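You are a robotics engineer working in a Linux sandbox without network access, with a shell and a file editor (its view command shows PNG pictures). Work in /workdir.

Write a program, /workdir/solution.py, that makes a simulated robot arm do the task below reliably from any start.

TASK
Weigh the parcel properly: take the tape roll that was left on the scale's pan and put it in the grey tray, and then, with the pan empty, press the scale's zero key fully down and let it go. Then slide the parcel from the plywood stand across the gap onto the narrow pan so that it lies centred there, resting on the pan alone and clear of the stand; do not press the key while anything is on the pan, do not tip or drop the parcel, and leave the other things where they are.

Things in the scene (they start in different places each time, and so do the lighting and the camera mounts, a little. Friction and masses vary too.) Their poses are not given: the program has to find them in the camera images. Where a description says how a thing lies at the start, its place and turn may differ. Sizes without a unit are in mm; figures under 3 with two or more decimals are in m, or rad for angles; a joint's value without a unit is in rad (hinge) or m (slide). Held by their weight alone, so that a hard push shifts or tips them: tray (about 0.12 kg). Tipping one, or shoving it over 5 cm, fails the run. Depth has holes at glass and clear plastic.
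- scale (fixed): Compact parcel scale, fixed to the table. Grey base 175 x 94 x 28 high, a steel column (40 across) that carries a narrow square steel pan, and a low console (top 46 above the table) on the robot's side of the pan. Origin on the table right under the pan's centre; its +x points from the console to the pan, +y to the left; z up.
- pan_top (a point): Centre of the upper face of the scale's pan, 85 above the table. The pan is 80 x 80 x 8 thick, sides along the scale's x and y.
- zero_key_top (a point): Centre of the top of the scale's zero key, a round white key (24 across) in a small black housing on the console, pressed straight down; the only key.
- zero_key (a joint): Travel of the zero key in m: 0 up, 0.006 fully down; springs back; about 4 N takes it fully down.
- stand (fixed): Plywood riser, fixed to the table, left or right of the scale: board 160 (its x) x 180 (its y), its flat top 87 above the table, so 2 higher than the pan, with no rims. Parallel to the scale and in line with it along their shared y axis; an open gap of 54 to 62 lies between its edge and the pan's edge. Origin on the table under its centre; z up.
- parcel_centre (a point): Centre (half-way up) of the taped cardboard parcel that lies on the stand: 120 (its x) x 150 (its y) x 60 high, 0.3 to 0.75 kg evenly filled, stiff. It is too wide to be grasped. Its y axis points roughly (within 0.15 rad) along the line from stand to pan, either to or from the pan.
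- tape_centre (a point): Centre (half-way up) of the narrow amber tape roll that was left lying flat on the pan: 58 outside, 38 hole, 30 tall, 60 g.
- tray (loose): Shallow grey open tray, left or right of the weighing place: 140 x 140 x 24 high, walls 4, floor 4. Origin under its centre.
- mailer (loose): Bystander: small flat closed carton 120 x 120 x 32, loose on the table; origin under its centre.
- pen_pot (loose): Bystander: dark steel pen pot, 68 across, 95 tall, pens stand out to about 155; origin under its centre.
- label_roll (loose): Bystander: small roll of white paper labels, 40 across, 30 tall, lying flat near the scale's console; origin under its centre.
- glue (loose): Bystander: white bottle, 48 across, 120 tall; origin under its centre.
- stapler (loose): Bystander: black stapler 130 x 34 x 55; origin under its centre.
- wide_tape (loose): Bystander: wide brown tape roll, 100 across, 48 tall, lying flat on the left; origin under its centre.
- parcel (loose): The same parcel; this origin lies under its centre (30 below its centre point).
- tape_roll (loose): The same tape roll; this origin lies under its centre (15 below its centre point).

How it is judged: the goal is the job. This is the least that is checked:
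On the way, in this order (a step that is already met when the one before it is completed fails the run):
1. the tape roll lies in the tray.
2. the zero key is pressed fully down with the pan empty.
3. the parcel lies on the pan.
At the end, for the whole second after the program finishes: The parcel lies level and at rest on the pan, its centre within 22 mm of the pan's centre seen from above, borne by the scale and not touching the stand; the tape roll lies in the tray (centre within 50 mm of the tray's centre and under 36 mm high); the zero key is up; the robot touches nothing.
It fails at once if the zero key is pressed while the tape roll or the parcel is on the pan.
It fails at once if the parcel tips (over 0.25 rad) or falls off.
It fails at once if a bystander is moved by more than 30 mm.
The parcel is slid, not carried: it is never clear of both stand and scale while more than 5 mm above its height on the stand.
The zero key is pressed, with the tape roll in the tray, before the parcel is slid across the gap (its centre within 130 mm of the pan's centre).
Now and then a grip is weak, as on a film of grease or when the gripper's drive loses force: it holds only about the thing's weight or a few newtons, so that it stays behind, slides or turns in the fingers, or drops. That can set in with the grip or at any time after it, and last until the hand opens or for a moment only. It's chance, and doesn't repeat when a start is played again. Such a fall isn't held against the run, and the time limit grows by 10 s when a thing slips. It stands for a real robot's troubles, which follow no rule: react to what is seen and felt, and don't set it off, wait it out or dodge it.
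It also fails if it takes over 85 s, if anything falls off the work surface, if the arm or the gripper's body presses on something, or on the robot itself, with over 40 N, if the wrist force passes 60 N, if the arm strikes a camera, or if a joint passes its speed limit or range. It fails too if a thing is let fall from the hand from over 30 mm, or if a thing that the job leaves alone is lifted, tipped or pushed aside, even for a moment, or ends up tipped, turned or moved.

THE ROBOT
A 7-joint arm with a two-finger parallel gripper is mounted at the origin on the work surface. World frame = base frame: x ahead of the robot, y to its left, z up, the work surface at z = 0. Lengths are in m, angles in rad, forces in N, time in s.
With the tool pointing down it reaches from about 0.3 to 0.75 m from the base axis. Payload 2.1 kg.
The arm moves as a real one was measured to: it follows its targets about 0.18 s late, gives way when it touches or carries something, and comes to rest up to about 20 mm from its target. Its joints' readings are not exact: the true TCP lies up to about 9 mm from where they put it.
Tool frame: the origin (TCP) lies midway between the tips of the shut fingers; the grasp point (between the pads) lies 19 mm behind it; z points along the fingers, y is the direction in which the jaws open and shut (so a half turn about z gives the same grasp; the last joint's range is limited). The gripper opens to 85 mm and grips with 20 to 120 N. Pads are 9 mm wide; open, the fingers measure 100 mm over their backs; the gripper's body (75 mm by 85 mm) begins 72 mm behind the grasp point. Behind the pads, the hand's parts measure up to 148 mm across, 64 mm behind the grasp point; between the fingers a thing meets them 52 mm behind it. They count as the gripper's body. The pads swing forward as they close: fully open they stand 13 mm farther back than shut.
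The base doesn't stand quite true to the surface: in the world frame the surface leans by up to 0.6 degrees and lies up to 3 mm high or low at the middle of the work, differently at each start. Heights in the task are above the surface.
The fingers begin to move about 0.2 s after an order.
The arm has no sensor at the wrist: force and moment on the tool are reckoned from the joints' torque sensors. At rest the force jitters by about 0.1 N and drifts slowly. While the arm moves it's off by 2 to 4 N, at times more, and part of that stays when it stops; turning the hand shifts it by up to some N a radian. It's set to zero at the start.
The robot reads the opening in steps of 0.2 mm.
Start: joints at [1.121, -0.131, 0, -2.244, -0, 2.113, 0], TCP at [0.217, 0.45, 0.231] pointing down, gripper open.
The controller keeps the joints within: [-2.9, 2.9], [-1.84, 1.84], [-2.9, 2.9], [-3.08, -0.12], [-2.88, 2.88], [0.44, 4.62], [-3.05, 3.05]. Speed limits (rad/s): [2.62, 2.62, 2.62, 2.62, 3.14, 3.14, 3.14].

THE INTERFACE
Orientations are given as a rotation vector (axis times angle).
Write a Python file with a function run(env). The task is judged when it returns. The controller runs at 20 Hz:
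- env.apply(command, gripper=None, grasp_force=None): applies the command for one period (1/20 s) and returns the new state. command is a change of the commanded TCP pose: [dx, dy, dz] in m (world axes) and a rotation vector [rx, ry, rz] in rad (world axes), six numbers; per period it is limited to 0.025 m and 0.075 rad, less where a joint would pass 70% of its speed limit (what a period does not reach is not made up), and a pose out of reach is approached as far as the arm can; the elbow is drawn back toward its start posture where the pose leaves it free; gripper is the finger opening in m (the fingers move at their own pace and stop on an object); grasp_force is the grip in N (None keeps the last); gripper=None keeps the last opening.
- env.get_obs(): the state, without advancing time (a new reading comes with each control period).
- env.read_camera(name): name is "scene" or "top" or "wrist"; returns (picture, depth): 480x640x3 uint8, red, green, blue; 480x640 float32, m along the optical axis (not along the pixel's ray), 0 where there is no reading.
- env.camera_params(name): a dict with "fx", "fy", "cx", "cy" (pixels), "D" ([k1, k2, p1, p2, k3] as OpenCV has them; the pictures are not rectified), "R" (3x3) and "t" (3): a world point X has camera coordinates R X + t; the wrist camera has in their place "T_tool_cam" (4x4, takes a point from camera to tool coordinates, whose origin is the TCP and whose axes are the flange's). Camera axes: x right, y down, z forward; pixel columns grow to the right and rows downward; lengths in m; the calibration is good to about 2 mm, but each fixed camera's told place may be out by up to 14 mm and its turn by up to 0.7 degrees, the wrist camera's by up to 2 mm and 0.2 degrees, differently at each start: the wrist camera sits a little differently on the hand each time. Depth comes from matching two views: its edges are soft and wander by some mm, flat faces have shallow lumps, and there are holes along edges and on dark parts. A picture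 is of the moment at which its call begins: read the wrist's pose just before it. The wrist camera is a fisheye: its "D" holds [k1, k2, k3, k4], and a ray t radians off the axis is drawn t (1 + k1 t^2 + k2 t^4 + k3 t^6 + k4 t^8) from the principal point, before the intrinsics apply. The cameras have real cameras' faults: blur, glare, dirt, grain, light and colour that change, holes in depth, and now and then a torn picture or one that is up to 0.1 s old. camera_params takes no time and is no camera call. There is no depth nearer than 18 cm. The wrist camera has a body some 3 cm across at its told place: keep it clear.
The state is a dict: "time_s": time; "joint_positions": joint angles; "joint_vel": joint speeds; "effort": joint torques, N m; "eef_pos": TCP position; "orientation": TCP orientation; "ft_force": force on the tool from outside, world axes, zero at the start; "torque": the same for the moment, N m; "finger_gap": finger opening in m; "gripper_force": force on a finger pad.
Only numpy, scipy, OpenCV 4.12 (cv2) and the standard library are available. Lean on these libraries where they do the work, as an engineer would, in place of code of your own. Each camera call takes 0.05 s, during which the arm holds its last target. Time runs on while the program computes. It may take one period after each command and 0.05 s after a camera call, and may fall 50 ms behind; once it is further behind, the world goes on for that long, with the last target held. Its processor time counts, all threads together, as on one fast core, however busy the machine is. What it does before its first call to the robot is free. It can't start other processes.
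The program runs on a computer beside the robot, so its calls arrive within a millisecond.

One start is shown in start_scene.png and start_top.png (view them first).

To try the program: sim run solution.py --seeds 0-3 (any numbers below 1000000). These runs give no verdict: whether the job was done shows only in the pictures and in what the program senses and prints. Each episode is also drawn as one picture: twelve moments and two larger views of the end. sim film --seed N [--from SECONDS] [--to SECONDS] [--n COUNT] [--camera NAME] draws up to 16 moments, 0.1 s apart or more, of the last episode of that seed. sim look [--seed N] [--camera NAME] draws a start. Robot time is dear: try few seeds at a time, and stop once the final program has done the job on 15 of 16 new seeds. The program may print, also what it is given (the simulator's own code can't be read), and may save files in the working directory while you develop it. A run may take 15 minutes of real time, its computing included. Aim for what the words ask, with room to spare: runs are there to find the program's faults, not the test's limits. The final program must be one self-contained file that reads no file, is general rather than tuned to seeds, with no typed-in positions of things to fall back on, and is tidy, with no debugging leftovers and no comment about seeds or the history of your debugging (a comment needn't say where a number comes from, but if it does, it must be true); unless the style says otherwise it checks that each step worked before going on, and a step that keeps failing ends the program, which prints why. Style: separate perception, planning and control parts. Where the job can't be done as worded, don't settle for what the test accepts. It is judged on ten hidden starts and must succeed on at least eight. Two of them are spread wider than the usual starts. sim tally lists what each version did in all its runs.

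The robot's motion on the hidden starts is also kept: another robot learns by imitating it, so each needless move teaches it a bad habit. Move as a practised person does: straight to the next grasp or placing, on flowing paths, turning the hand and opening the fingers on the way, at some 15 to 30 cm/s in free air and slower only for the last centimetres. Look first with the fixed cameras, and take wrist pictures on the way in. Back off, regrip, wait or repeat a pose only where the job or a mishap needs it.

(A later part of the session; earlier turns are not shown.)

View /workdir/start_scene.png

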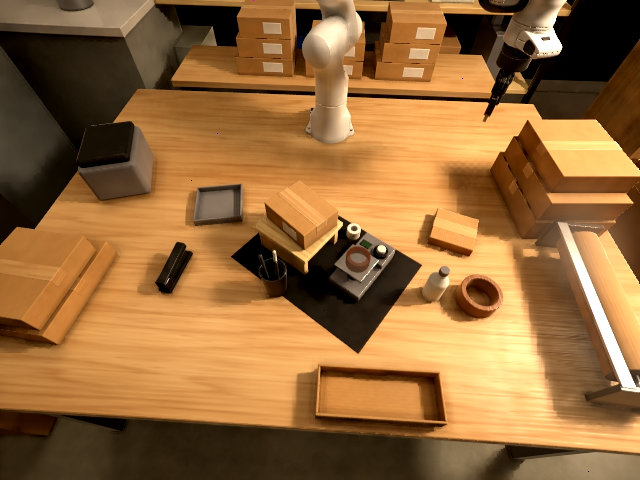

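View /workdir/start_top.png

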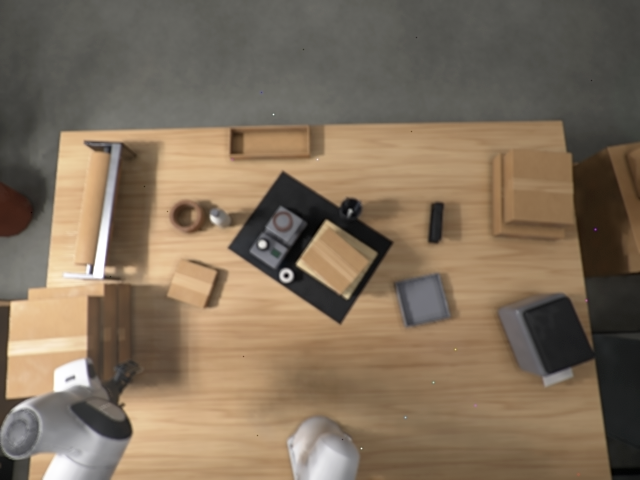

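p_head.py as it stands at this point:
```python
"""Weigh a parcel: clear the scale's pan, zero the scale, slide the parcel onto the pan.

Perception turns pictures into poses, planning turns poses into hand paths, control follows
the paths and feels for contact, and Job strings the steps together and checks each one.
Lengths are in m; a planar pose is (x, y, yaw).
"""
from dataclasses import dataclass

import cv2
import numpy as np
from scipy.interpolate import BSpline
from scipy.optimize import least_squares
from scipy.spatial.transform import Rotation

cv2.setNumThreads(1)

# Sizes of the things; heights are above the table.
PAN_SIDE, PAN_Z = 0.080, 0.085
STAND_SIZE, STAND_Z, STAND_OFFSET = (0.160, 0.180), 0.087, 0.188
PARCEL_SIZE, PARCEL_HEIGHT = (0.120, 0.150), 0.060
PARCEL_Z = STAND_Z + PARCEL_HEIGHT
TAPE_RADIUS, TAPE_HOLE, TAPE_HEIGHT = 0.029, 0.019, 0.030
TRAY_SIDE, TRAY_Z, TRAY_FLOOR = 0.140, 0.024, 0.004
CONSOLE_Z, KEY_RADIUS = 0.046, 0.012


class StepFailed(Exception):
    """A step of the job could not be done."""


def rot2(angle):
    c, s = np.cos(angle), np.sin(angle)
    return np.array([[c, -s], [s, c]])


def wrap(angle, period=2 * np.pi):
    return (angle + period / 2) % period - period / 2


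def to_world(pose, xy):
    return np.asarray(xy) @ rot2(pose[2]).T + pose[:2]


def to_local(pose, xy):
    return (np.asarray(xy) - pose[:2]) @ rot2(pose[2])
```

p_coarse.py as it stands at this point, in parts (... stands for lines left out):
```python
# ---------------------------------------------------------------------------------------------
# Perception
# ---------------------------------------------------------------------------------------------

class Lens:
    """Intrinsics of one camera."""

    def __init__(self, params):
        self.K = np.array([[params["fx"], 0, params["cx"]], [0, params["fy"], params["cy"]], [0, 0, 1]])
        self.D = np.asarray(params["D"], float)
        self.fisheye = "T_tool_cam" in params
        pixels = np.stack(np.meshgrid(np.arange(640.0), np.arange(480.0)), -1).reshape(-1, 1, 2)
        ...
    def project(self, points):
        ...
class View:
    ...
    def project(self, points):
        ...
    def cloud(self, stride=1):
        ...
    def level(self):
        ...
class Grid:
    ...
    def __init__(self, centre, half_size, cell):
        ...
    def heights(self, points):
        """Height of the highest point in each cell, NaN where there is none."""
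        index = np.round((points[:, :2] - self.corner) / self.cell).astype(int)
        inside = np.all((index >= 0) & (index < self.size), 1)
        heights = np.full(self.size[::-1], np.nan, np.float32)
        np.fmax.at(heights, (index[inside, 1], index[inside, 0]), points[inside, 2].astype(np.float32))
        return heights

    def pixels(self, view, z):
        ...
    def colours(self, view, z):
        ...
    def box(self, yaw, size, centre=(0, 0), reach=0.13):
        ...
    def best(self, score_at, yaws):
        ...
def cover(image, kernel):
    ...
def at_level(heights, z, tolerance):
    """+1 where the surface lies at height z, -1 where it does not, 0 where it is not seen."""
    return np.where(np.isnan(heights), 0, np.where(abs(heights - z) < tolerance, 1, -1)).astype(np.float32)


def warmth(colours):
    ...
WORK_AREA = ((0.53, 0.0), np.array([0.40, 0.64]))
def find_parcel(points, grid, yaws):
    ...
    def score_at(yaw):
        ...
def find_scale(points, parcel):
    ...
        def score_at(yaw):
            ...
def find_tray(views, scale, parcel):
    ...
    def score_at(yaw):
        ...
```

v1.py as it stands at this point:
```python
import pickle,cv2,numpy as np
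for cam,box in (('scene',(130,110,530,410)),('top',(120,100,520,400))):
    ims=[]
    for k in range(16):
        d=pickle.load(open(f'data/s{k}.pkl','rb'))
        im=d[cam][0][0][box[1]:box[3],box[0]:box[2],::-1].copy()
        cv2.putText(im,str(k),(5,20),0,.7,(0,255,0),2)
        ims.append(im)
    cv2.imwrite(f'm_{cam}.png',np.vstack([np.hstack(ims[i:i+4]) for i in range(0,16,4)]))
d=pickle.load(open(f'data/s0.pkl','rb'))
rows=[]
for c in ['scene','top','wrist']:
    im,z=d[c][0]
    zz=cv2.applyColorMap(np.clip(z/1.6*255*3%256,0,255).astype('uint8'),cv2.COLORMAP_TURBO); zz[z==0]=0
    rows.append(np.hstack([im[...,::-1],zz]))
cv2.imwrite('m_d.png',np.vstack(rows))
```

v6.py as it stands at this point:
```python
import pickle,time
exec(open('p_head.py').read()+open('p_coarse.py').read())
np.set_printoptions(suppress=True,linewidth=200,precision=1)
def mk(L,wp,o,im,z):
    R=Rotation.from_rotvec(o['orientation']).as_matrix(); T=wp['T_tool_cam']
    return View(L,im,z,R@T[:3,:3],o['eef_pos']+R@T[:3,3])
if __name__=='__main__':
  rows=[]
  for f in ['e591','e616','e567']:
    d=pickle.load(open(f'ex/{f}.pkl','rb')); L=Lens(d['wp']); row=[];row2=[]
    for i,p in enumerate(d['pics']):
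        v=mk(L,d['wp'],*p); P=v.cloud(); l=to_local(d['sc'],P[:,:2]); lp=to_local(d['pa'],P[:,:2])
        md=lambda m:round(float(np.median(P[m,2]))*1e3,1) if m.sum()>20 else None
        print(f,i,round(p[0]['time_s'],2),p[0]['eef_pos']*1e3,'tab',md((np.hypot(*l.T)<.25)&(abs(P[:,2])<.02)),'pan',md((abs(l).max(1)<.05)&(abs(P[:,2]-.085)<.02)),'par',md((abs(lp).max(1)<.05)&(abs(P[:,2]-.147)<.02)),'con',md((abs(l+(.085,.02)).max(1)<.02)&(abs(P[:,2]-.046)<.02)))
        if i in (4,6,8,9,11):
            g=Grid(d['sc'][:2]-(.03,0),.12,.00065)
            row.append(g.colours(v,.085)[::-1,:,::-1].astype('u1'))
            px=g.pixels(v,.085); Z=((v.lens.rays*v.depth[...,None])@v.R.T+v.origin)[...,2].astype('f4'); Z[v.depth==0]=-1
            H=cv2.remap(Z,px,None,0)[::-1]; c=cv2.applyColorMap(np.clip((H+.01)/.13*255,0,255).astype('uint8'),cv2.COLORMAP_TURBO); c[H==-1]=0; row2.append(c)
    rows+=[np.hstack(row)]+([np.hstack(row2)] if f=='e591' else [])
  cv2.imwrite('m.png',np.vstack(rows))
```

```bash
cd /workdir; cat > p_head.py <<'E'
"""Weigh a parcel: clear the scale's pan, zero the scale, slide the parcel onto the pan.

Perception turns pictures into poses, planning turns poses into hand paths, control follows
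the paths, and Job strings the steps together and checks each one.

Lengths are in m. A planar pose is (x, y, yaw). A hand pose is (x, y, z, yaw, lean): the hand
points down with its x axis at yaw, and lean swings the fingertips toward the camera's side.
"""
from dataclasses import dataclass

import cv2
import numpy as np
from scipy import ndimage
from scipy.spatial import ConvexHull
from scipy.spatial.transform import Rotation

cv2.setNumThreads(1)

# The things; heights are above the table.
PAN_SIZE, PAN_Z = (0.080, 0.080), 0.085
SCALE_SIZE, SCALE_MIDDLE, BASE_Z = (0.175, 0.094), (-0.035, 0.0), 0.028
CONSOLE_SIZE, CONSOLE_MIDDLE, CONSOLE_Z = (0.066, 0.088), (-0.083, 0.0), 0.046
KEY_RADIUS, KEY_Z, KEY_TRAVEL = 0.012, 0.066, 0.006
STAND_Z, STAND_OFFSET, NARROWEST_GAP = 0.087, 0.188, 0.054
PARCEL_SIZE, PARCEL_Z = (0.120, 0.150), 0.147
TAPE_RADIUS, TAPE_HOLE, TAPE_HEIGHT = 0.029, 0.019, 0.030
TRAY_SIZE, TRAY_Z, TRAY_FLOOR = (0.140, 0.140), 0.024, 0.004

# The robot.
PERIOD = 0.05
FULL_OPENING = 0.085
PAD_WIDTH = 0.009


class StepFailed(Exception):
    """A step of the job could not be done."""


def rot2(angle):
    c, s = np.cos(angle), np.sin(angle)
    return np.array([[c, -s], [s, c]])


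def wrap(angle, period=2 * np.pi):
    return (angle + period / 2) % period - period / 2


def to_world(pose, xy):
    return np.asarray(xy) @ rot2(pose[2]).T + pose[:2]


def to_local(pose, xy):
    return (np.asarray(xy) - pose[:2]) @ rot2(pose[2])


def distance(a, b):
    """Distance seen from above."""
    return np.hypot(a[0] - b[0], a[1] - b[1])


def tip_setback(opening):
    """How far the fingertips stand behind the TCP."""
    return 0.013 * (opening / FULL_OPENING) ** 2


E
cat > p_perc.py <<'E'
# ---------------------------------------------------------------------------------------------
# Perception
# ---------------------------------------------------------------------------------------------

class Lens:
    """Intrinsics of one camera."""

    def __init__(self, params):
        self.K = np.array([[params["fx"], 0, params["cx"]], [0, params["fy"], params["cy"]], [0, 0, 1]])
        self.D = np.asarray(params["D"], float)
        self.fisheye = "T_tool_cam" in params
        pixels = np.stack(np.meshgrid(np.arange(640.0), np.arange(480.0)), -1).reshape(-1, 1, 2)
        flat = (cv2.fisheye if self.fisheye else cv2).undistortPoints(pixels, self.K, self.D)
        self.rays = np.dstack([flat.reshape(480, 640, 2), np.ones((480, 640))]).astype(np.float32)

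    def project(self, points):
        """Pixels of points given in camera coordinates."""
        points = np.c_[points[:, :2], np.maximum(points[:, 2], 1e-3)]
        if self.fisheye:
            return cv2.fisheye.distortPoints((points[:, :2] / points[:, 2:])[:, None], self.K, self.D)[:, 0]
        return cv2.projectPoints(points, np.zeros(3), np.zeros(3), self.K, self.D)[0][:, 0]


@dataclass
class View:
    """One picture and the pose (camera to world) from which it was taken."""
    lens: Lens
    picture: np.ndarray
    depth: np.ndarray
    R: np.ndarray
    origin: np.ndarray
    clear: np.ndarray  # 1 where the hand does not block the view
    table: float = 0.0  # world height of the table; all other heights count from it

    def project(self, points):
        return self.lens.project((points - self.origin) @ self.R)

    def cloud(self, stride=1):
        depth, rays = self.depth[::stride, ::stride], self.lens.rays[::stride, ::stride]
        seen = (depth > 0) & (self.clear[::stride, ::stride] > 0)
        return (rays[seen] * depth[seen, None]) @ self.R.T + self.origin

    def level(self, xy, radius):
        """Move the view so that the table around xy lies in z = 0; None if it is not seen."""
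        points = self.cloud(6) - (*xy, 0)
        points = points[(np.hypot(points[:, 0], points[:, 1]) < radius) & (abs(points[:, 2]) < 0.045)]
        if len(points) < 100:
            return None
        design = np.c_[points[:, :2], np.ones(len(points))]
        keep = abs(points[:, 2] - np.percentile(points[:, 2], 35)) < 0.01
        for _ in range(4):
            plane = np.linalg.lstsq(design[keep], points[keep, 2], rcond=None)[0]
            error = abs(design @ plane - points[:, 2])
            keep = error <= 3 * error[keep].mean()
        if not self.lens.fisheye:
            turn = Rotation.from_rotvec([-plane[1], plane[0], 0]).as_matrix()
            self.R, self.origin = turn @ self.R, turn @ (self.origin - (*xy, 0)) + (*xy, 0)
        return self.lowered(plane[2])

    def lowered(self, height):
        self.origin = self.origin - (0, 0, height)
        self.table += height
        return self


class Cameras:
    """Takes pictures and says from where."""

    def __init__(self, env):
        self.env = env
        self.params = {name: env.camera_params(name) for name in ("top", "scene", "wrist")}
        self.lenses = {name: Lens(params) for name, params in self.params.items()}

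    def fixed(self, name):
        R, t = self.params[name]["R"], self.params[name]["t"]
        return View(self.lenses[name], *self.env.read_camera(name), R.T, -R.T @ t, np.ones((480, 640), np.uint8))

    def wrist(self):
        state = self.env.get_obs()
        picture, depth = self.env.read_camera("wrist")
        hand, mount = Rotation.from_rotvec(state["orientation"]).as_matrix(), self.params["wrist"]["T_tool_cam"]
        return View(self.lenses["wrist"], picture, depth, hand @ mount[:3, :3],
                    state["eef_pos"] + hand @ mount[:3, 3], self._clear_of_hand(state["finger_gap"]))

    def _clear_of_hand(self, opening):
        pad, tip = opening / 2, -tip_setback(opening)
        blade = [(x, pad + y, tip + z) for x in (-0.007, 0.007) for y, z in
                 ((-0.002, 0.002), (0.010, 0.002), (-0.002, -0.05), (0.016, -0.05))]
        linkage = [(x, y, z) for x in (-0.022, 0.022) for y, z in
                   ((pad - 0.005, tip - 0.045), (pad + 0.034, tip - 0.045), (0.078, -0.11), (0.0, -0.11))]
        body = [(x, y, z) for x in (-0.042, 0.03) for y in (-0.05, 0.05) for z in (-0.085, -0.16)]
        mount = self.params["wrist"]["T_tool_cam"]
        clear = np.ones((480, 640), np.uint8)
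        for part in (blade, linkage, body):
            for side in (-1, 1):
                pixels = self.lenses["wrist"].project((np.multiply(part, (1, side, 1)) - mount[:3, 3]) @ mount[:3, :3])
                cv2.fillConvexPoly(clear, cv2.convexHull(pixels.astype(np.int32)), 0)
        return clear


class Grid:
    """A square map centred on a planar pose: columns run along its x, rows along its y."""

    def __init__(self, pose, half_size, cell):
        self.pose, self.cell, self.middle = np.asarray(pose, float), cell, round(half_size / cell)
        steps = np.arange(-self.middle, self.middle + 1) * cell
        self.local = np.stack(np.meshgrid(steps, steps), -1)
        self.xy = to_world(self.pose, self.local)
        self.radius = np.hypot(self.local[..., 0], self.local[..., 1])

    def heights(self, points):
        """Height of the highest point in each cell, NaN where there is none."""
        index = np.round(to_local(self.pose, points[:, :2]) / self.cell).astype(int) + self.middle
        inside = np.all((index >= 0) & (index <= 2 * self.middle), 1)
        heights = np.full(self.radius.shape, -1, np.float32)
        np.maximum.at(heights, (index[inside, 1], index[inside, 0]), points[inside, 2].astype(np.float32))
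        return np.where(heights > -1, heights, np.nan)

    def sight(self, view, z):
        """The view laid on the plane at height z: colours, heights seen (NaN: none), clear cells."""
        points = np.dstack([self.xy, np.full(self.radius.shape, z)])
        sparse = points[::2, ::2]
        pixels = view.project(sparse.reshape(-1, 3)).reshape(*sparse.shape[:2], 2).astype(np.float32)
        pixels = cv2.warpAffine(pixels, np.eye(2, 3) * 2, self.radius.shape, borderMode=cv2.BORDER_REPLICATE)
        colours = cv2.remap(view.picture, pixels, None, cv2.INTER_LINEAR).astype(np.float32)
        depth = cv2.remap(view.depth, pixels, None, cv2.INTER_NEAREST)
        clear = cv2.remap(view.clear, pixels, None, cv2.INTER_NEAREST) > 0
        heights = view.origin[2] + (z - view.origin[2]) * depth / np.maximum((points - view.origin) @ view.R[:, 2], 1e-3)
        return colours, np.where(clear & (depth > 0), heights, np.nan), clear

    def _span(self, length, centre):
        reach = int((abs(centre) + length / 2) / self.cell) + 1
        weights = np.clip((length / 2 - abs(np.arange(-reach, reach + 1) * self.cell - centre)) / self.cell + 0.5, 0, 1)
        return weights / weights.sum()

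    def inside(self, image, size, centre=(0, 0)):
        """For each cell, the image's mean over a rectangle placed there."""
        return cv2.sepFilter2D(image, -1, *map(self._span, size, centre), borderType=cv2.BORDER_CONSTANT)

    def around(self, image, size, width, centre=(0, 0)):
        """For each cell, the image's mean over a band around a rectangle placed there."""
        outer = np.add(size, 2 * width)
        share = np.prod(size) / np.prod(outer)
        return (self.inside(image, outer, centre) - share * self.inside(image, size, centre)) / (1 - share)

    def outline(self, edges_x, edges_y, size):
        """For each cell, the mean edge strength on the sides of a rectangle placed there."""
        (w, h), line = size, 1.5 * self.cell
        return sum(self.inside(edges_x, (line, h), (side * w / 2, 0)) + self.inside(edges_y, (w, line), (0, side * h / 2))
                   for side in (-1, 1)) / 4

    def best(self, score, images, turns=(0,), reach=np.inf):
        """Pose within reach, and its score, at which score(*images) peaks as the images are turned."""
        found, near = [], (self.radius <= reach).astype(np.uint8)
        images = [image.astype(np.float32) for image in images]
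        for turn in turns:
            warp = cv2.getRotationMatrix2D((self.middle, self.middle), np.degrees(turn), 1)
            turned = [cv2.warpAffine(image, warp, self.radius.shape) for image in images]
            _, value, _, (column, row) = cv2.minMaxLoc(score(*turned), near)
            found.append((np.r_[to_world(self.pose, rot2(turn) @ self.local[row, column]), self.pose[2] + turn], value))
        return max(found, key=lambda item: item[1])


def at_level(heights, z, tolerance):
    """+1 where the surface lies at height z, -1 where it does not, 0 where it is not seen."""
    return np.where(np.isnan(heights), 0.0, np.where(abs(heights - z) < tolerance, 1.0, -1.0))


def tint(colours, against):
    """How much red outweighs another channel, whatever the brightness."""
    return (colours[..., 0] - colours[..., against]) / (colours[..., 0] + colours[..., against] + 20)


def kernel_mean(image, kernel):
    kernel = kernel.astype(np.float32)
    return cv2.filter2D(image.astype(np.float32), -1, kernel / max(kernel.sum(), 1), borderType=cv2.BORDER_CONSTANT)


@dataclass
class Layout:
    """Planar poses of the things, and points on everything that stands on the table."""
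    scale: np.ndarray
    parcel: np.ndarray
    tray: np.ndarray
    obstacles: np.ndarray

    def shift(self, offset):
        for poses in (self.scale, self.parcel, self.tray, self.obstacles):
            poses[..., :2] += offset


WORK_MIDDLE, WORK_HALF_SIZE = (0.53, 0.0), (0.38, 0.62)


def survey(top, scene):
    """Rough layout from the two fixed cameras, or None if something is not recognised."""
    if not (top.level(WORK_MIDDLE, 0.45) and scene.level(WORK_MIDDLE, 0.45)):
        return None
    points = top.cloud()
    points = points[(points[:, 2] > -0.03) & (points[:, 2] < 0.19)]
    grid = Grid((*WORK_MIDDLE, 0), 0.66, 0.006)
    work = np.all(abs(grid.local) < WORK_HALF_SIZE, -1)
    heights = grid.heights(points)
    level = at_level(heights, PARCEL_Z, 0.016)
    parcel, parcel_score = grid.best(
        lambda on, any_on: grid.inside(on, PARCEL_SIZE) - 2 * grid.around(any_on, PARCEL_SIZE, 0.025),
        [level * work, level > 0], np.arange(-1.1, 1.15, 0.1))
    scale, scale_score = max((survey_scale(points, parcel, side) for side in (-1, 1)), key=lambda item: item[1])
    taken = ((heights > 0.035) | np.all(abs(to_local(scale, grid.xy) - SCALE_MIDDLE) < (0.10, 0.06), -1)
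             | np.all(abs(to_local(parcel, grid.xy)) < 0.08, -1))
    grey = np.where(taken, 0, (2 * greyness(grid, top) + greyness(grid, scene)) / 3)
    tray, tray_score = grid.best(
        lambda inner, outer: grid.inside(inner, TRAY_SIZE) - grid.around(outer, TRAY_SIZE, 0.025),
        [grey * work - 0.5 * taken, grey], np.arange(-0.75, 0.8, 0.15))
    if parcel_score < 0.4 or scale_score < 0.6 or tray_score < 0.25:
        return None
    solid = (heights > 0.02) & (ndimage.uniform_filter((heights > 0.02).astype(float), 3) > 0.25)
    return Layout(scale, parcel, tray, np.c_[grid.xy[solid], heights[solid]])


def survey_scale(points, parcel, side):
    """Best pose for the scale on one side of the parcel, and its score."""
    grid = Grid((*to_world(parcel, (0, side * STAND_OFFSET)), parcel[2]), 0.22, 0.004)
    heights = grid.heights(points)
    return grid.best(
        lambda pan, console, tall: (grid.inside(pan, PAN_SIZE) + grid.inside(console, CONSOLE_SIZE, CONSOLE_MIDDLE)
                                    - grid.around(tall, np.add(SCALE_SIZE, 0.012), 0.02, SCALE_MIDDLE)),
        [at_level(heights, PAN_Z, 0.016), at_level(heights, CONSOLE_Z + 0.003, 0.018), heights > 0.035],
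        np.linspace(-0.28, 0.28, 15), reach=0.07)


def greyness(grid, view):
    """1 where the table is covered by something grey, not black or white."""
    colours, _, clear = grid.sight(view, TRAY_Z / 2)
    colours = cv2.GaussianBlur(colours, (0, 0), 0.7)
    warmth, light = tint(colours, 2), colours.mean(-1)
    middle = clear & (grid.radius < 0.45)
    wood_light = cv2.medianBlur(light.astype(np.uint8), 61).clip(0.7 * np.median(light[middle]) + 1)
    return (np.clip(1.6 - 2 * warmth / max(np.median(warmth[middle]), 0.06), 0, 1)
            * np.clip((light / wood_light - 0.12) / 0.12, 0, 1) * np.clip((245 - light) / 20, 0, 1))


def edge_strength(log_colours, clear):
    """Colour edges across x and across y, each from 0 to 1."""
    slopes = [np.linalg.norm(cv2.Sobel(log_colours, -1, *order), axis=-1) for order in ((1, 0), (0, 1))]
    return [(clear > 0.99) * slope / (slope + 0.8) for slope in slopes]


def find_rectangle(view, guess, size, z, reach, cell, rim=False):
    """Pose of a level rectangular face, or rim, at height z near the guess, or None."""
    grid = Grid(guess, max(size) / 2 + reach + 0.015, cell)
    colours, heights, clear = grid.sight(view, z)
    if clear[np.all(abs(grid.local) < np.divide(size, 2), -1)].mean() < (0.5 if rim else 0.75):
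        return None

    def score(log_colours, visible, level):
        edges = grid.outline(*edge_strength(log_colours, visible), size)
        if rim:
            return edges + grid.outline(level, level, np.subtract(size, 0.004))
        return edges + 0.5 * (grid.inside(level, size) - grid.around(np.maximum(level, 0), size, 0.012))

    level = np.nan_to_num(np.clip(heights / z, 0, 1) * (heights < 1.5 * z)) if rim else at_level(heights, z, 0.008)
    images = [np.log(colours + 15), ndimage.binary_erosion(clear, border_value=1), level]
    pose, _ = grid.best(score, images, (-0.1, -0.05, 0, 0.05, 0.1), reach)
    pose, value = grid.best(score, images, pose[2] - guess[2] + np.array([-0.017, 0, 0.017]), reach)
    return pose if value > 0.3 else None


def find_pan(view, guess, reach):
    return find_rectangle(view, guess, PAN_SIZE, PAN_Z, reach, 0.002)


def find_parcel(view, guess, reach):
    return find_rectangle(view, guess, PARCEL_SIZE, PARCEL_Z, reach, 0.002)


def find_tray(view, guess):
    return find_rectangle(view, guess, TRAY_SIZE, TRAY_Z, 0.03, 0.003, rim=True)


def find_key(view, scale):
    """Centre (x, y) of the white key in its black housing on the console, or None."""
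    grid = Grid((*to_world(scale, CONSOLE_MIDDLE), scale[2]), 0.06, 0.001)
    colours, _, clear = grid.sight(view, KEY_Z)
    radius = Grid((0, 0, 0), KEY_RADIUS + 0.006, grid.cell).radius
    disc, housing = radius <= KEY_RADIUS, (radius > KEY_RADIUS + 0.001) & (radius <= KEY_RADIUS + 0.005)

    def score(light, visible):
        contrast = (kernel_mean(light, disc) - kernel_mean(light, housing)) / (kernel_mean(light, disc) + 10)
        return contrast * (kernel_mean(visible, disc | housing) > 0.97)
    pose, value = grid.best(score, [colours.min(-1), clear], reach=0.04)
    return pose[:2] if value > 0.35 else None


def surface_height(view, xy, z, radius):
    """Median height seen within radius of a point expected at height z, or None."""
    grid = Grid((*xy, 0), radius, radius / 8)
    heights = grid.sight(view, z)[1][grid.radius <= radius]
    seen = np.isfinite(heights)
    return np.median(heights[seen]) if seen.mean() > 0.3 else None


@dataclass
class Tape:
    """Where the tape roll is."""
    xy: np.ndarray
    support: float  # height of what it rests on
    axis: float | None = None  # yaw of its axis if it stands on edge
    score: float = 0.0


def tape_silhouette(grid, eye, tape):
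    """The cells that the roll hides from the eye, as a kernel centred where it rests."""
    r, angle, along = np.meshgrid(np.linspace(TAPE_HOLE + 0.001, TAPE_RADIUS - 0.001, 5),
                                  np.linspace(0, 2 * np.pi, 96), np.linspace(0, TAPE_HEIGHT, 8))
    u, v, along = (r * np.cos(angle)).ravel(), (r * np.sin(angle)).ravel(), along.ravel()
    if tape.axis is None:
        xy, z = np.c_[u, v], along
    else:
        xy, z = np.c_[along - TAPE_HEIGHT / 2, u] @ rot2(tape.axis).T, v + TAPE_RADIUS
    foot, above = eye[:2] - tape.xy, eye[2] - tape.support
    cells = np.round((foot + (xy - foot) * (above / (above - z))[:, None]) / grid.cell).astype(int)
    half = abs(cells).max() + 5
    kernel = np.zeros((2 * half + 1, 2 * half + 1), np.uint8)
    kernel[cells[:, 1] + half, cells[:, 0] + half] = 1
    return cv2.morphologyEx(kernel, cv2.MORPH_CLOSE, np.ones((3, 3), np.uint8))


def find_tape(view, guess, reach):
    """The roll near the guess, or None. It is redder than its ground and leaves a hole in depth."""
    grid = Grid((*guess.xy, 0), reach + 0.07, 0.002)
    colours, heights, clear = grid.sight(view, guess.support)
    body = tape_silhouette(grid, view.origin, guess)
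    border = cv2.dilate(body, np.ones((9, 9), np.uint8)) - cv2.dilate(body, np.ones((3, 3), np.uint8))

    def score(visible, redness, holes):
        shares = [np.maximum(kernel_mean(visible, kernel), 0.01) for kernel in (body, border)]
        red, hole = (kernel_mean(image * visible, body) / shares[0] - kernel_mean(image * visible, border) / shares[1]
                     for image in (redness, holes))
        return (shares[0] > 0.6) * (shares[1] > 0.5) * (red > 0.012) * (hole + np.minimum(5 * red, 0.4 + red))
    pose, value = grid.best(score, [clear, np.clip(tint(colours, 1), -0.05, 0.25), np.isnan(heights)], reach=reach)
    ground = heights[np.linalg.norm(grid.xy - pose[:2], axis=-1) < TAPE_RADIUS + 0.01]
    resting = np.sum(abs(ground - guess.support) < 0.008) > 0.2 * np.isfinite(ground).sum()
    return Tape(pose[:2], guess.support, guess.axis, value) if value > 0.55 and resting else None


def search_tape(view):
    """The roll wherever it is in the view, flat or on edge, or None."""
    redness = tint(cv2.GaussianBlur(view.picture, (0, 0), 1.2).astype(np.float32), 1)
    ground = cv2.medianBlur(np.uint8(np.clip(redness * 400 + 100, 0, 255)), 61) / 400 - 0.25
    holes = ((view.depth == 0) & (view.clear > 0)).astype(np.uint8)
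    holes -= cv2.morphologyEx(holes, cv2.MORPH_OPEN, np.ones((55, 55), np.uint8))
    likely = cv2.GaussianBlur(holes * np.clip(np.minimum(redness - ground, redness - 0.03), 0, 0.08), (0, 0), 12)
    likely *= np.linalg.norm(view.lens.rays[..., :2], axis=-1) < 2
    found = []
    for _ in range(4):
        column, row = cv2.minMaxLoc(likely)[3]
        cv2.circle(likely, (column, row), 40, 0, -1)
        ray = view.R @ view.lens.rays[row, column]
        for support in (0.002, BASE_Z, CONSOLE_Z, PAN_Z, PARCEL_Z):
            xy = (view.origin + ray * (support + TAPE_HEIGHT / 2 - view.origin[2]) / min(ray[2], -0.1))[:2]
            grid = Grid((*xy, 0), 0.05, 0.005)
            if distance(xy, view.origin) < 0.45 and np.mean(abs(grid.sight(view, support)[1] - support) < 0.008) > 0.08:
                found += [find_tape(view, Tape(xy, support, axis), 0.036)
                          for axis in (None, *np.arange(0, np.pi, np.pi / 8))]
    return max(filter(None, found), key=lambda tape: tape.score + 0.05 * (tape.axis is None), default=None)


class Estimate:
    """Median of the latest sightings, which a late or torn picture does not upset."""

    def __init__(self, prior):
        self.value, self.sightings = prior, []

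    def add(self, sighting):
        if sighting is not None:
            self.sightings.append(sighting)
            latest = self.sightings[-3:]
            self.value = np.median(latest, 0) if len(latest) == 3 else sighting


E
cat > v7.py <<'E'
import pickle,time,sys
exec(open('p_head.py').read()+open('p_perc.py').read())
np.set_printoptions(suppress=True,linewidth=200,precision=3)
class Env:
    def __init__(s,d): s.d=d
    def camera_params(s,n): return s.d[n+'_p']
    def read_camera(s,n): return s.d[n][0]
    def get_obs(s): return s.d['obs']
def draw(im,v,pose,size,z,c=(0,255,0)):
    if pose is None: return
    q=np.array([[1,1],[1,-1],[-1,-1],[-1,1],[1,1]])*np.array(size)/2
    P=to_world(pose,np.vstack([np.linspace(q[i],q[i+1],8) for i in range(4)]))
    cv2.polylines(im,[(v.project(np.c_[P,[z]*len(P)])*16).astype('i4')],True,c,1,cv2.LINE_AA,4)
def circ(im,v,xy,r,z,c=(0,255,255)):
    if xy is None: return
    a=np.linspace(0,6.283,40);P=xy+r*np.c_[np.cos(a),np.sin(a)]
    cv2.polylines(im,[(v.project(np.c_[P,[z]*len(P)])*16).astype('i4')],True,c,1,cv2.LINE_AA,4)
e=Env(pickle.load(open(f'data/s0.pkl','rb'))); C=Cameras(e)
def tm(f,*a):
    t=time.time(); r=f(*a); TT.append(round((time.time()-t)*1e3)); return r
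if __name__=='__main__':
  for k in range(16):
    e.d=pickle.load(open(f'data/s{k}.pkl','rb')); C.params={n:e.camera_params(n) for n in C.params}
    t=time.time(); l=survey(C.fixed('top'),C.fixed('scene'))
    o=to_local(l.scale,l.obstacles[:,:2]); m=(o[:,0]>.09)&(abs(o[:,1])<.3)&(l.obstacles[:,2]>.1)&(o[:,0]<.25)
    print(k,l.scale,l.parcel,l.tray,len(l.obstacles),round(time.time()-t,2),o[m][o[m,0].argmin()] if m.any() else None)
  ims=[]
  for f in ['e591','e616','e567']:
    d=pickle.load(open(f'ex/{f}.pkl','rb')); C.params['wrist']=d['wp']
    for i,p in enumerate(d['pics']):
        TT=[]
        e.d={'obs':p[0],'wrist':[p[1:]]}; v=tm(C.wrist); tm(v.level,d['sc'][:2],.3)
        pan=tm(find_pan,v,d['sc'],.035); key=tm(find_key,v,d['sc'] if pan is None else pan); tp=tm(find_tape,v,Tape(d['sc'][:2],PAN_Z),.045)
        pa=tm(find_parcel,v,d['pa'],.025); tr=tm(find_tray,v,d['tr']); st=tm(search_tape,v)
        print(f,i,'%.4f'%v.table,'pan',pan,'key',key,key is not None and surface_height(v,key,KEY_Z,.008),'tape',tp and (tp.xy,round(tp.score,2)),'par',pa,'tray',tr,'S',st and (st.xy,st.support,st.axis,round(st.score,2)),TT)
        im=v.picture[...,::-1].copy(); im[v.clear==0,0]=180
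        draw(im,v,pan,PAN_SIZE,PAN_Z);draw(im,v,pa,PARCEL_SIZE,PARCEL_Z);draw(im,v,tr,TRAY_SIZE,TRAY_Z);circ(im,v,key,.012,KEY_Z);circ(im,v,tp and tp.xy,.029,.115)
        if i in (3,8,len(d['pics'])-4,len(d['pics'])-1): ims.append(im[:,80:560])
  cv2.imwrite('m.png',np.vstack([np.hstack(ims[i:i+4]) for i in (0,4,8)]))
E
OMP_NUM_THREADS=1 python3 v7.py
```

View /workdir/m.png

```text
0 [ 0.594 -0.021 -0.42 ] [ 0.5   -0.179 -0.3  ] [ 0.537  0.308 -0.6  ] 4867 0.27 [ 0.151 -0.054]
1 [0.617 0.253 0.38 ] [0.678 0.071 0.3  ] [ 0.512 -0.276  0.   ] 4637 0.23 [0.114 0.018]
2 [0.583 0.042 0.06 ] [0.572 0.245 0.1  ] [ 0.379 -0.326  0.15 ] 4751 0.34 [0.141 0.232]
3 [ 0.611 -0.015 -0.28 ] [ 0.553 -0.192 -0.4  ] [ 0.375 -0.461 -0.3  ] 4732 0.26 [ 0.142 -0.113]
4 [ 0.711  0.044 -0.3  ] [ 0.643 -0.123 -0.3  ] [0.403 0.332 0.45 ] 4694 0.34 [ 0.136 -0.099]
5 [ 0.61  -0.004 -0.58 ] [ 0.508 -0.166 -0.5  ] [ 0.359  0.396 -0.15 ] 4836 0.26 None
6 [0.532 0.055 0.02 ] [ 0.531 -0.133  0.1  ] [0.476 0.402 0.   ] 4690 0.37 [0.117 0.261]
7 [ 0.499 -0.182  0.08 ] [0.494 0.018 0.   ] [0.344 0.318 0.   ] 4813 0.23 [0.147 0.02 ]
8 [ 0.569 -0.039 -0.12 ] [ 0.59   0.147 -0.2  ] [ 0.391  0.263 -0.3  ] 4692 0.26 [0.16  0.053]
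9 [ 0.703 -0.181  0.2  ] [0.668 0.016 0.2  ] [0.512 0.39  0.   ] 4758 0.27 [0.174 0.131]
10 [ 0.506 -0.126 -0.48 ] [ 0.579  0.038 -0.4  ] [ 0.311  0.292 -0.45 ] 4611 0.28 [0.16  0.083]
11 [ 0.67   0.081 -0.18 ] [ 0.642 -0.104 -0.3  ] [0.404 0.462 0.   ] 4860 0.26 [ 0.152 -0.146]
12 [0.532 0.223 0.2  ] [0.556 0.024 0.2  ] [0.432 0.378 0.3  ] 4821 0.32 [ 0.165 -0.114]
13 [ 0.647  0.188 -0.3  ] [ 0.585  0.014 -0.3  ] [ 0.445  0.361 -0.45 ] 4892 0.29 [ 0.158 -0.135]
14 [ 0.566 -0.109  0.2  ] [0.532 0.08  0.2  ] [ 0.581 -0.259  0.15 ] 4721 0.31 [0.171 0.058]
15 [ 0.567  0.065 -0.1  ] [ 0.597  0.247 -0.1  ] [ 0.389  0.358 -0.3  ] 4780 0.27 [0.184 0.08 ]
e591 0 0.0141 pan None key None False tape None par None tray None S (array([0.436, 0.243]), 0.002, np.float64(2.356194490192345), 0.6) [1, 2, 2, 36, 61, 3, 1, 961]
e591 1 0.0109 pan None key None False tape None par None tray [ 0.537  0.301 -0.65 ] S None [1, 2, 2, 28, 44, 3, 27, 71]
e591 2 0.0100 pan None key None False tape None par None tray [ 0.537  0.297 -0.65 ] S None [0, 2, 2, 31, 44, 3, 24, 419]
e591 3 0.0091 pan None key [0.52  0.027] None tape None par None tray [ 0.536  0.295 -0.633] S (array([0.65 , 0.095]), 0.002, np.float64(0.7853981633974483), 0.77) [1, 2, 2, 27, 47, 3, 28, 414]
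e591 4 0.0083 pan [ 0.586 -0.03  -0.4  ] key [0.518 0.026] 0.06694918662212673 tape (array([ 0.583, -0.031]), 0.98) par None tray [ 0.536  0.295 -0.65 ] S (array([ 0.584, -0.032]), 0.085, None, 1.03) [0, 1, 26, 22, 43, 3, 25, 824]
e591 5 0.0079 pan [ 0.585 -0.03  -0.433] key [0.518 0.026] 0.06693814126673303 tape (array([ 0.583, -0.037]), 0.8) par None tray [ 0.534  0.292 -0.65 ] S (array([ 0.583, -0.036]), 0.085, None, 0.82) [0, 2, 27, 26, 43, 3, 25, 2291]
e591 6 0.0080 pan [ 0.592 -0.015 -0.4  ] key [0.518 0.026] 0.06700113634988264 tape (array([ 0.583, -0.035]), 0.97) par None tray [ 0.534  0.292 -0.65 ] S (array([ 0.584, -0.035]), 0.085, None, 0.98) [0, 2, 29, 25, 44, 3, 24, 1447]
e591 7 0.0080 pan None key [0.519 0.028] 0.06687424863025351 tape None par None tray [ 0.534  0.292 -0.65 ] S (array([ 0.59 , -0.009]), 0.085, np.float64(2.356194490192345), 0.73) [1, 2, 2, 26, 43, 3, 26, 807]
e591 8 0.0082 pan None key [0.519 0.028] 0.06656249519113494 tape None par None tray [ 0.533  0.293 -0.667] S None [0, 2, 2, 24, 39, 2, 21, 664]
e591 9 0.0086 pan None key None False tape None par None tray [ 0.533  0.297 -0.65 ] S (array([ 0.602, -0.005]), 0.028, np.float64(0.39269908169872414), 0.79) [0, 2, 2, 20, 35, 2, 19, 648]
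e591 10 0.0086 pan None key [0.518 0.028] None tape (array([ 0.587, -0.009]), 0.97) par None tray [ 0.533  0.297 -0.65 ] S (array([ 0.586, -0.01 ]), 0.085, None, 1.06) [0, 1, 1, 19, 31, 2, 20, 1552]
e591 11 0.0051 pan [ 0.583 -0.031 -0.433] key [0.514 0.023] 0.06718461345805171 tape (array([ 0.581, -0.007]), 1.09) par None tray [ 0.529  0.292 -0.65 ] S (array([ 0.584, -0.006]), 0.085, None, 1.17) [0, 2, 21, 21, 33, 2, 19, 1504]
e591 12 0.0030 pan [ 0.58  -0.032 -0.433] key [0.512 0.023] 0.06725123479653786 tape (array([ 0.581, -0.007]), 1.07) par [ 0.494 -0.188 -0.333] tray None S (array([ 0.58 , -0.007]), 0.085, None, 1.03) [0, 2, 22, 21, 32, 38, 1, 2651]
e591 13 0.0021 pan [ 0.577 -0.035 -0.4  ] key [0.51  0.021] 0.06756690171792451 tape (array([ 0.579, -0.011]), 1.0) par [ 0.491 -0.193 -0.317] tray None S (array([ 0.578, -0.012]), 0.085, None, 0.96) [0, 2, 24, 25, 43, 45, 1, 1873]
e591 14 0.0011 pan [ 0.578 -0.031 -0.433] key [0.511 0.026] 0.06756129589587934 tape (array([ 0.577, -0.007]), 0.96) par [ 0.492 -0.189 -0.333] tray None S (array([ 0.577, -0.01 ]), 0.085, None, 0.91) [0, 2, 25, 25, 43, 45, 1, 1229]
e591 15 -0.0095 pan [ 0.575 -0.034 -0.4  ] key [0.509 0.023] 0.0681809110291427 tape (array([ 0.579, -0.007]), 1.07) par [ 0.492 -0.189 -0.317] tray None S (array([ 0.569, -0.019]), 0.085, np.float64(1.5707963267948966), 1.08) [0, 2, 25, 25, 43, 47, 1, 2496]
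e591 16 0.0011 pan None key None False tape None par [ 0.493 -0.188 -0.317] tray None S (array([ 0.519, -0.258]), 0.085, np.float64(1.1780972450961724), 0.58) [0, 1, 1, 17, 30, 29, 1, 1028]
e616 0 0.0086 pan None key None False tape None par None tray [ 0.532 -0.291  0.033] S None [1, 2, 2, 27, 47, 3, 25, 502]
e616 1 0.0080 pan None key None False tape None par None tray [ 0.517 -0.301  0.   ] S (array([0.565, 0.631]), 0.002, np.float64(2.356194490192345), 0.58) [0, 1, 1, 18, 32, 2, 16, 710]
e616 2 0.0069 pan None key [0.508 0.233] 0.044739202937919664 tape None par None tray [ 0.507 -0.269  0.083] S (array([0.54 , 0.632]), 0.002, np.float64(0.39269908169872414), 0.6) [0, 1, 1, 26, 43, 3, 27, 738]
e616 3 0.0061 pan None key [0.546 0.216] 0.06749137785071085 tape None par None tray None S None [0, 2, 2, 21, 37, 3, 1, 869]
e616 4 0.0055 pan [0.627 0.24  0.36 ] key [0.546 0.215] 0.06774964978694997 tape None par None tray None S (array([0.619, 0.242]), 0.085, np.float64(0.0), 0.63) [0, 2, 26, 26, 42, 3, 2, 1204]
e616 5 0.0053 pan [0.625 0.239 0.36 ] key [0.545 0.215] 0.0681250471116403 tape None par None tray None S (array([0.632, 0.23 ]), 0.085, np.float64(1.1780972450961724), 0.89) [0, 2, 28, 28, 44, 3, 2, 1669]
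e616 6 0.0052 pan [0.624 0.241 0.36 ] key [0.546 0.215] 0.06781834224745059 tape None par None tray None S (array([0.619, 0.24 ]), 0.085, np.float64(0.0), 0.73) [0, 2, 25, 27, 43, 3, 1, 1149]
e616 7 0.0052 pan None key [0.544 0.22 ] 0.06759572129305064 tape None par None tray None S None [1, 2, 2, 30, 44, 3, 2, 1873]
e616 8 0.0054 pan None key [0.518 0.233] 0.04537844948914599 tape None par None tray None S None [1, 2, 2, 27, 43, 3, 1, 2120]
e616 9 0.0056 pan None key [0.51 0.24] 0.042379600364098005 tape None par None tray None S None [0, 2, 2, 24, 30, 2, 1, 2007]
e616 10 0.0057 pan None key [0.511 0.231] 0.045303106059935094 tape None par None tray None S None [0, 2, 2, 17, 26, 2, 1, 1139]
e616 11 0.0015 pan [0.628 0.224 0.36 ] key [0.543 0.211] 0.0682871175023696 tape (array([0.63 , 0.214]), 0.91) par None tray None S (array([0.63 , 0.213]), 0.085, None, 0.98) [0, 2, 25, 24, 39, 3, 1, 2903]
e616 12 0.0009 pan [0.626 0.231 0.377] key [0.547 0.202] 0.06872492393046598 tape (array([0.632, 0.214]), 0.72) par [0.689 0.047 0.3  ] tray None S (array([0.634, 0.206]), 0.085, None, 1.1) [0, 1, 22, 23, 44, 51, 2, 3051]
e616 13 -0.0030 pan [0.625 0.223 0.327] key [0.541 0.211] 0.06881983001107306 tape (array([0.628, 0.216]), 1.19) par [0.687 0.046 0.317] tray None S (array([0.629, 0.215]), 0.085, None, 1.33) [0, 1, 23, 21, 37, 44, 1, 3089]
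e616 14 -0.0030 pan [0.626 0.223 0.343] key [0.541 0.211] 0.06855730600820653 tape (array([0.628, 0.214]), 1.16) par [0.686 0.046 0.333] tray None S (array([0.628, 0.217]), 0.085, None, 1.33) [1, 2, 27, 24, 43, 44, 2, 2274]
e616 15 -0.0035 pan None key [0.539 0.215] 0.06887360925136814 tape (array([0.626, 0.218]), 1.26) par [0.688 0.047 0.333] tray None S (array([0.627, 0.217]), 0.085, None, 1.24) [0, 1, 2, 24, 48, 49, 1, 2312]
e567 0 0.0103 pan [ 0.572 -0.037 -0.167] key [ 0.493 -0.001] 0.06660768745148038 tape (array([ 0.575, -0.036]), 1.17) par [ 0.593  0.156 -0.233] tray [ 0.397  0.265 -0.3  ] S (array([ 0.575, -0.038]), 0.085, None, 1.16) [1, 2, 21, 20, 34, 39, 20, 736]
e567 1 0.0094 pan [ 0.584 -0.053 -0.15 ] key [ 0.504 -0.017] 0.06645124304583688 tape (array([ 0.587, -0.052]), 1.15) par None tray None S (array([ 0.586, -0.051]), 0.085, None, 1.15) [0, 1, 19, 19, 32, 2, 1, 954]
e567 2 0.0086 pan [ 0.571 -0.041 -0.167] key [ 0.492 -0.006] 0.06626326383928893 tape (array([ 0.575, -0.038]), 1.09) par None tray None S (array([ 0.574, -0.039]), 0.085, None, 1.14) [0, 1, 19, 19, 32, 2, 1, 2514]
e567 3 0.0079 pan [ 0.571 -0.043 -0.15 ] key [ 0.491 -0.008] 0.06642808378792453 tape (array([ 0.573, -0.04 ]), 1.01) par None tray None S (array([ 0.574, -0.04 ]), 0.085, None, 1.05) [0, 2, 27, 28, 43, 3, 2, 2574]
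e567 4 0.0073 pan [ 0.571 -0.043 -0.167] key [ 0.491 -0.008] 0.06651187178472401 tape (array([ 0.571, -0.04 ]), 1.05) par None tray None S (array([ 0.572, -0.04 ]), 0.085, None, 1.08) [0, 2, 26, 25, 40, 3, 1, 2888]
e567 5 0.0071 pan [ 0.571 -0.043 -0.167] key [ 0.49  -0.009] 0.06680696669919756 tape (array([ 0.571, -0.04 ]), 1.11) par None tray None S (array([ 0.572, -0.038]), 0.085, None, 1.09) [0, 2, 26, 26, 41, 2, 1, 2595]
e567 6 0.0069 pan [ 0.569 -0.055 -0.183] key [ 0.491 -0.008] 0.06660302873418583 tape (array([ 0.571, -0.04 ]), 1.09) par None tray None S (array([ 0.571, -0.039]), 0.085, None, 1.12) [0, 2, 26, 28, 45, 3, 2, 2468]
e567 7 0.0067 pan None key None False tape None par None tray None S (array([ 0.562, -0.05 ]), 0.085, np.float64(1.1780972450961724), 0.73) [1, 2, 3, 28, 34, 2, 1, 2240]
e567 8 0.0067 pan [ 0.571 -0.041 -0.2  ] key None False tape (array([ 0.573, -0.046]), 0.56) par None tray None S (array([ 0.569, -0.045]), 0.085, None, 0.63) [0, 1, 18, 18, 36, 2, 1, 2527]
e567 9 0.0069 pan [ 0.57  -0.039 -0.167] key [ 0.489 -0.009] 0.06634293819643505 tape (array([ 0.573, -0.036]), 1.19) par None tray None S (array([ 0.574, -0.035]), 0.085, None, 1.26) [1, 2, 31, 28, 45, 3, 2, 2981]
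e567 10 0.0077 pan [ 0.569 -0.041 -0.167] key [ 0.491 -0.008] 0.06656589142911051 tape (array([ 0.573, -0.04 ]), 1.09) par None tray None S (array([ 0.575, -0.04 ]), 0.085, None, 1.11) [0, 2, 25, 25, 38, 3, 1, 2817]
e567 11 0.0093 pan [ 0.574 -0.037 -0.183] key [ 0.494 -0.002] 0.06604657104449785 tape (array([ 0.575, -0.038]), 1.0) par None tray None S (array([ 0.575, -0.04 ]), 0.085, None, 1.09) [0, 2, 26, 25, 43, 3, 1, 2573]
e567 12 0.0099 pan [ 0.575 -0.036 -0.2  ] key [0.496 0.001] 0.06533300938394493 tape (array([ 0.577, -0.038]), 1.16) par [ 0.598  0.149 -0.183] tray [ 0.402  0.263 -0.35 ] S (array([ 0.575, -0.039]), 0.085, None, 1.21) [0, 2, 27, 27, 46, 53, 24, 3274]
e567 13 0.0102 pan [ 0.576 -0.038 -0.167] key [ 0.497 -0.   ] 0.06584868820642942 tape (array([ 0.577, -0.038]), 1.19) par [ 0.599  0.156 -0.233] tray [ 0.405  0.262 -0.35 ] S (array([ 0.575, -0.04 ]), 0.085, None, 1.26) [0, 2, 22, 26, 48, 46, 23, 1965]
e567 14 0.0100 pan [ 0.575 -0.036 -0.2  ] key [0.497 0.001] 0.06600474027536568 tape (array([ 0.577, -0.038]), 1.2) par [ 0.599  0.156 -0.233] tray [ 0.405  0.262 -0.35 ] S (array([ 0.575, -0.039]), 0.085, None, 1.24) [0, 1, 17, 20, 46, 45, 27, 2125]
e567 15 0.0096 pan [ 0.575 -0.032 -0.183] key [0.498 0.004] 0.06496165173581331 tape (array([ 0.575, -0.038]), 1.34) par [ 0.602  0.158 -0.217] tray [ 0.404  0.259 -0.367] S (array([ 0.576, -0.038]), 0.085, None, 1.33) [0, 1, 26, 28, 47, 55, 20, 3231]
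e567 16 0.0093 pan None key [0.496 0.001] 0.06601426935536617 tape None par [ 0.6    0.158 -0.233] tray [ 0.407  0.258 -0.35 ] S None [1, 1, 2, 27, 51, 48, 24, 475]
```

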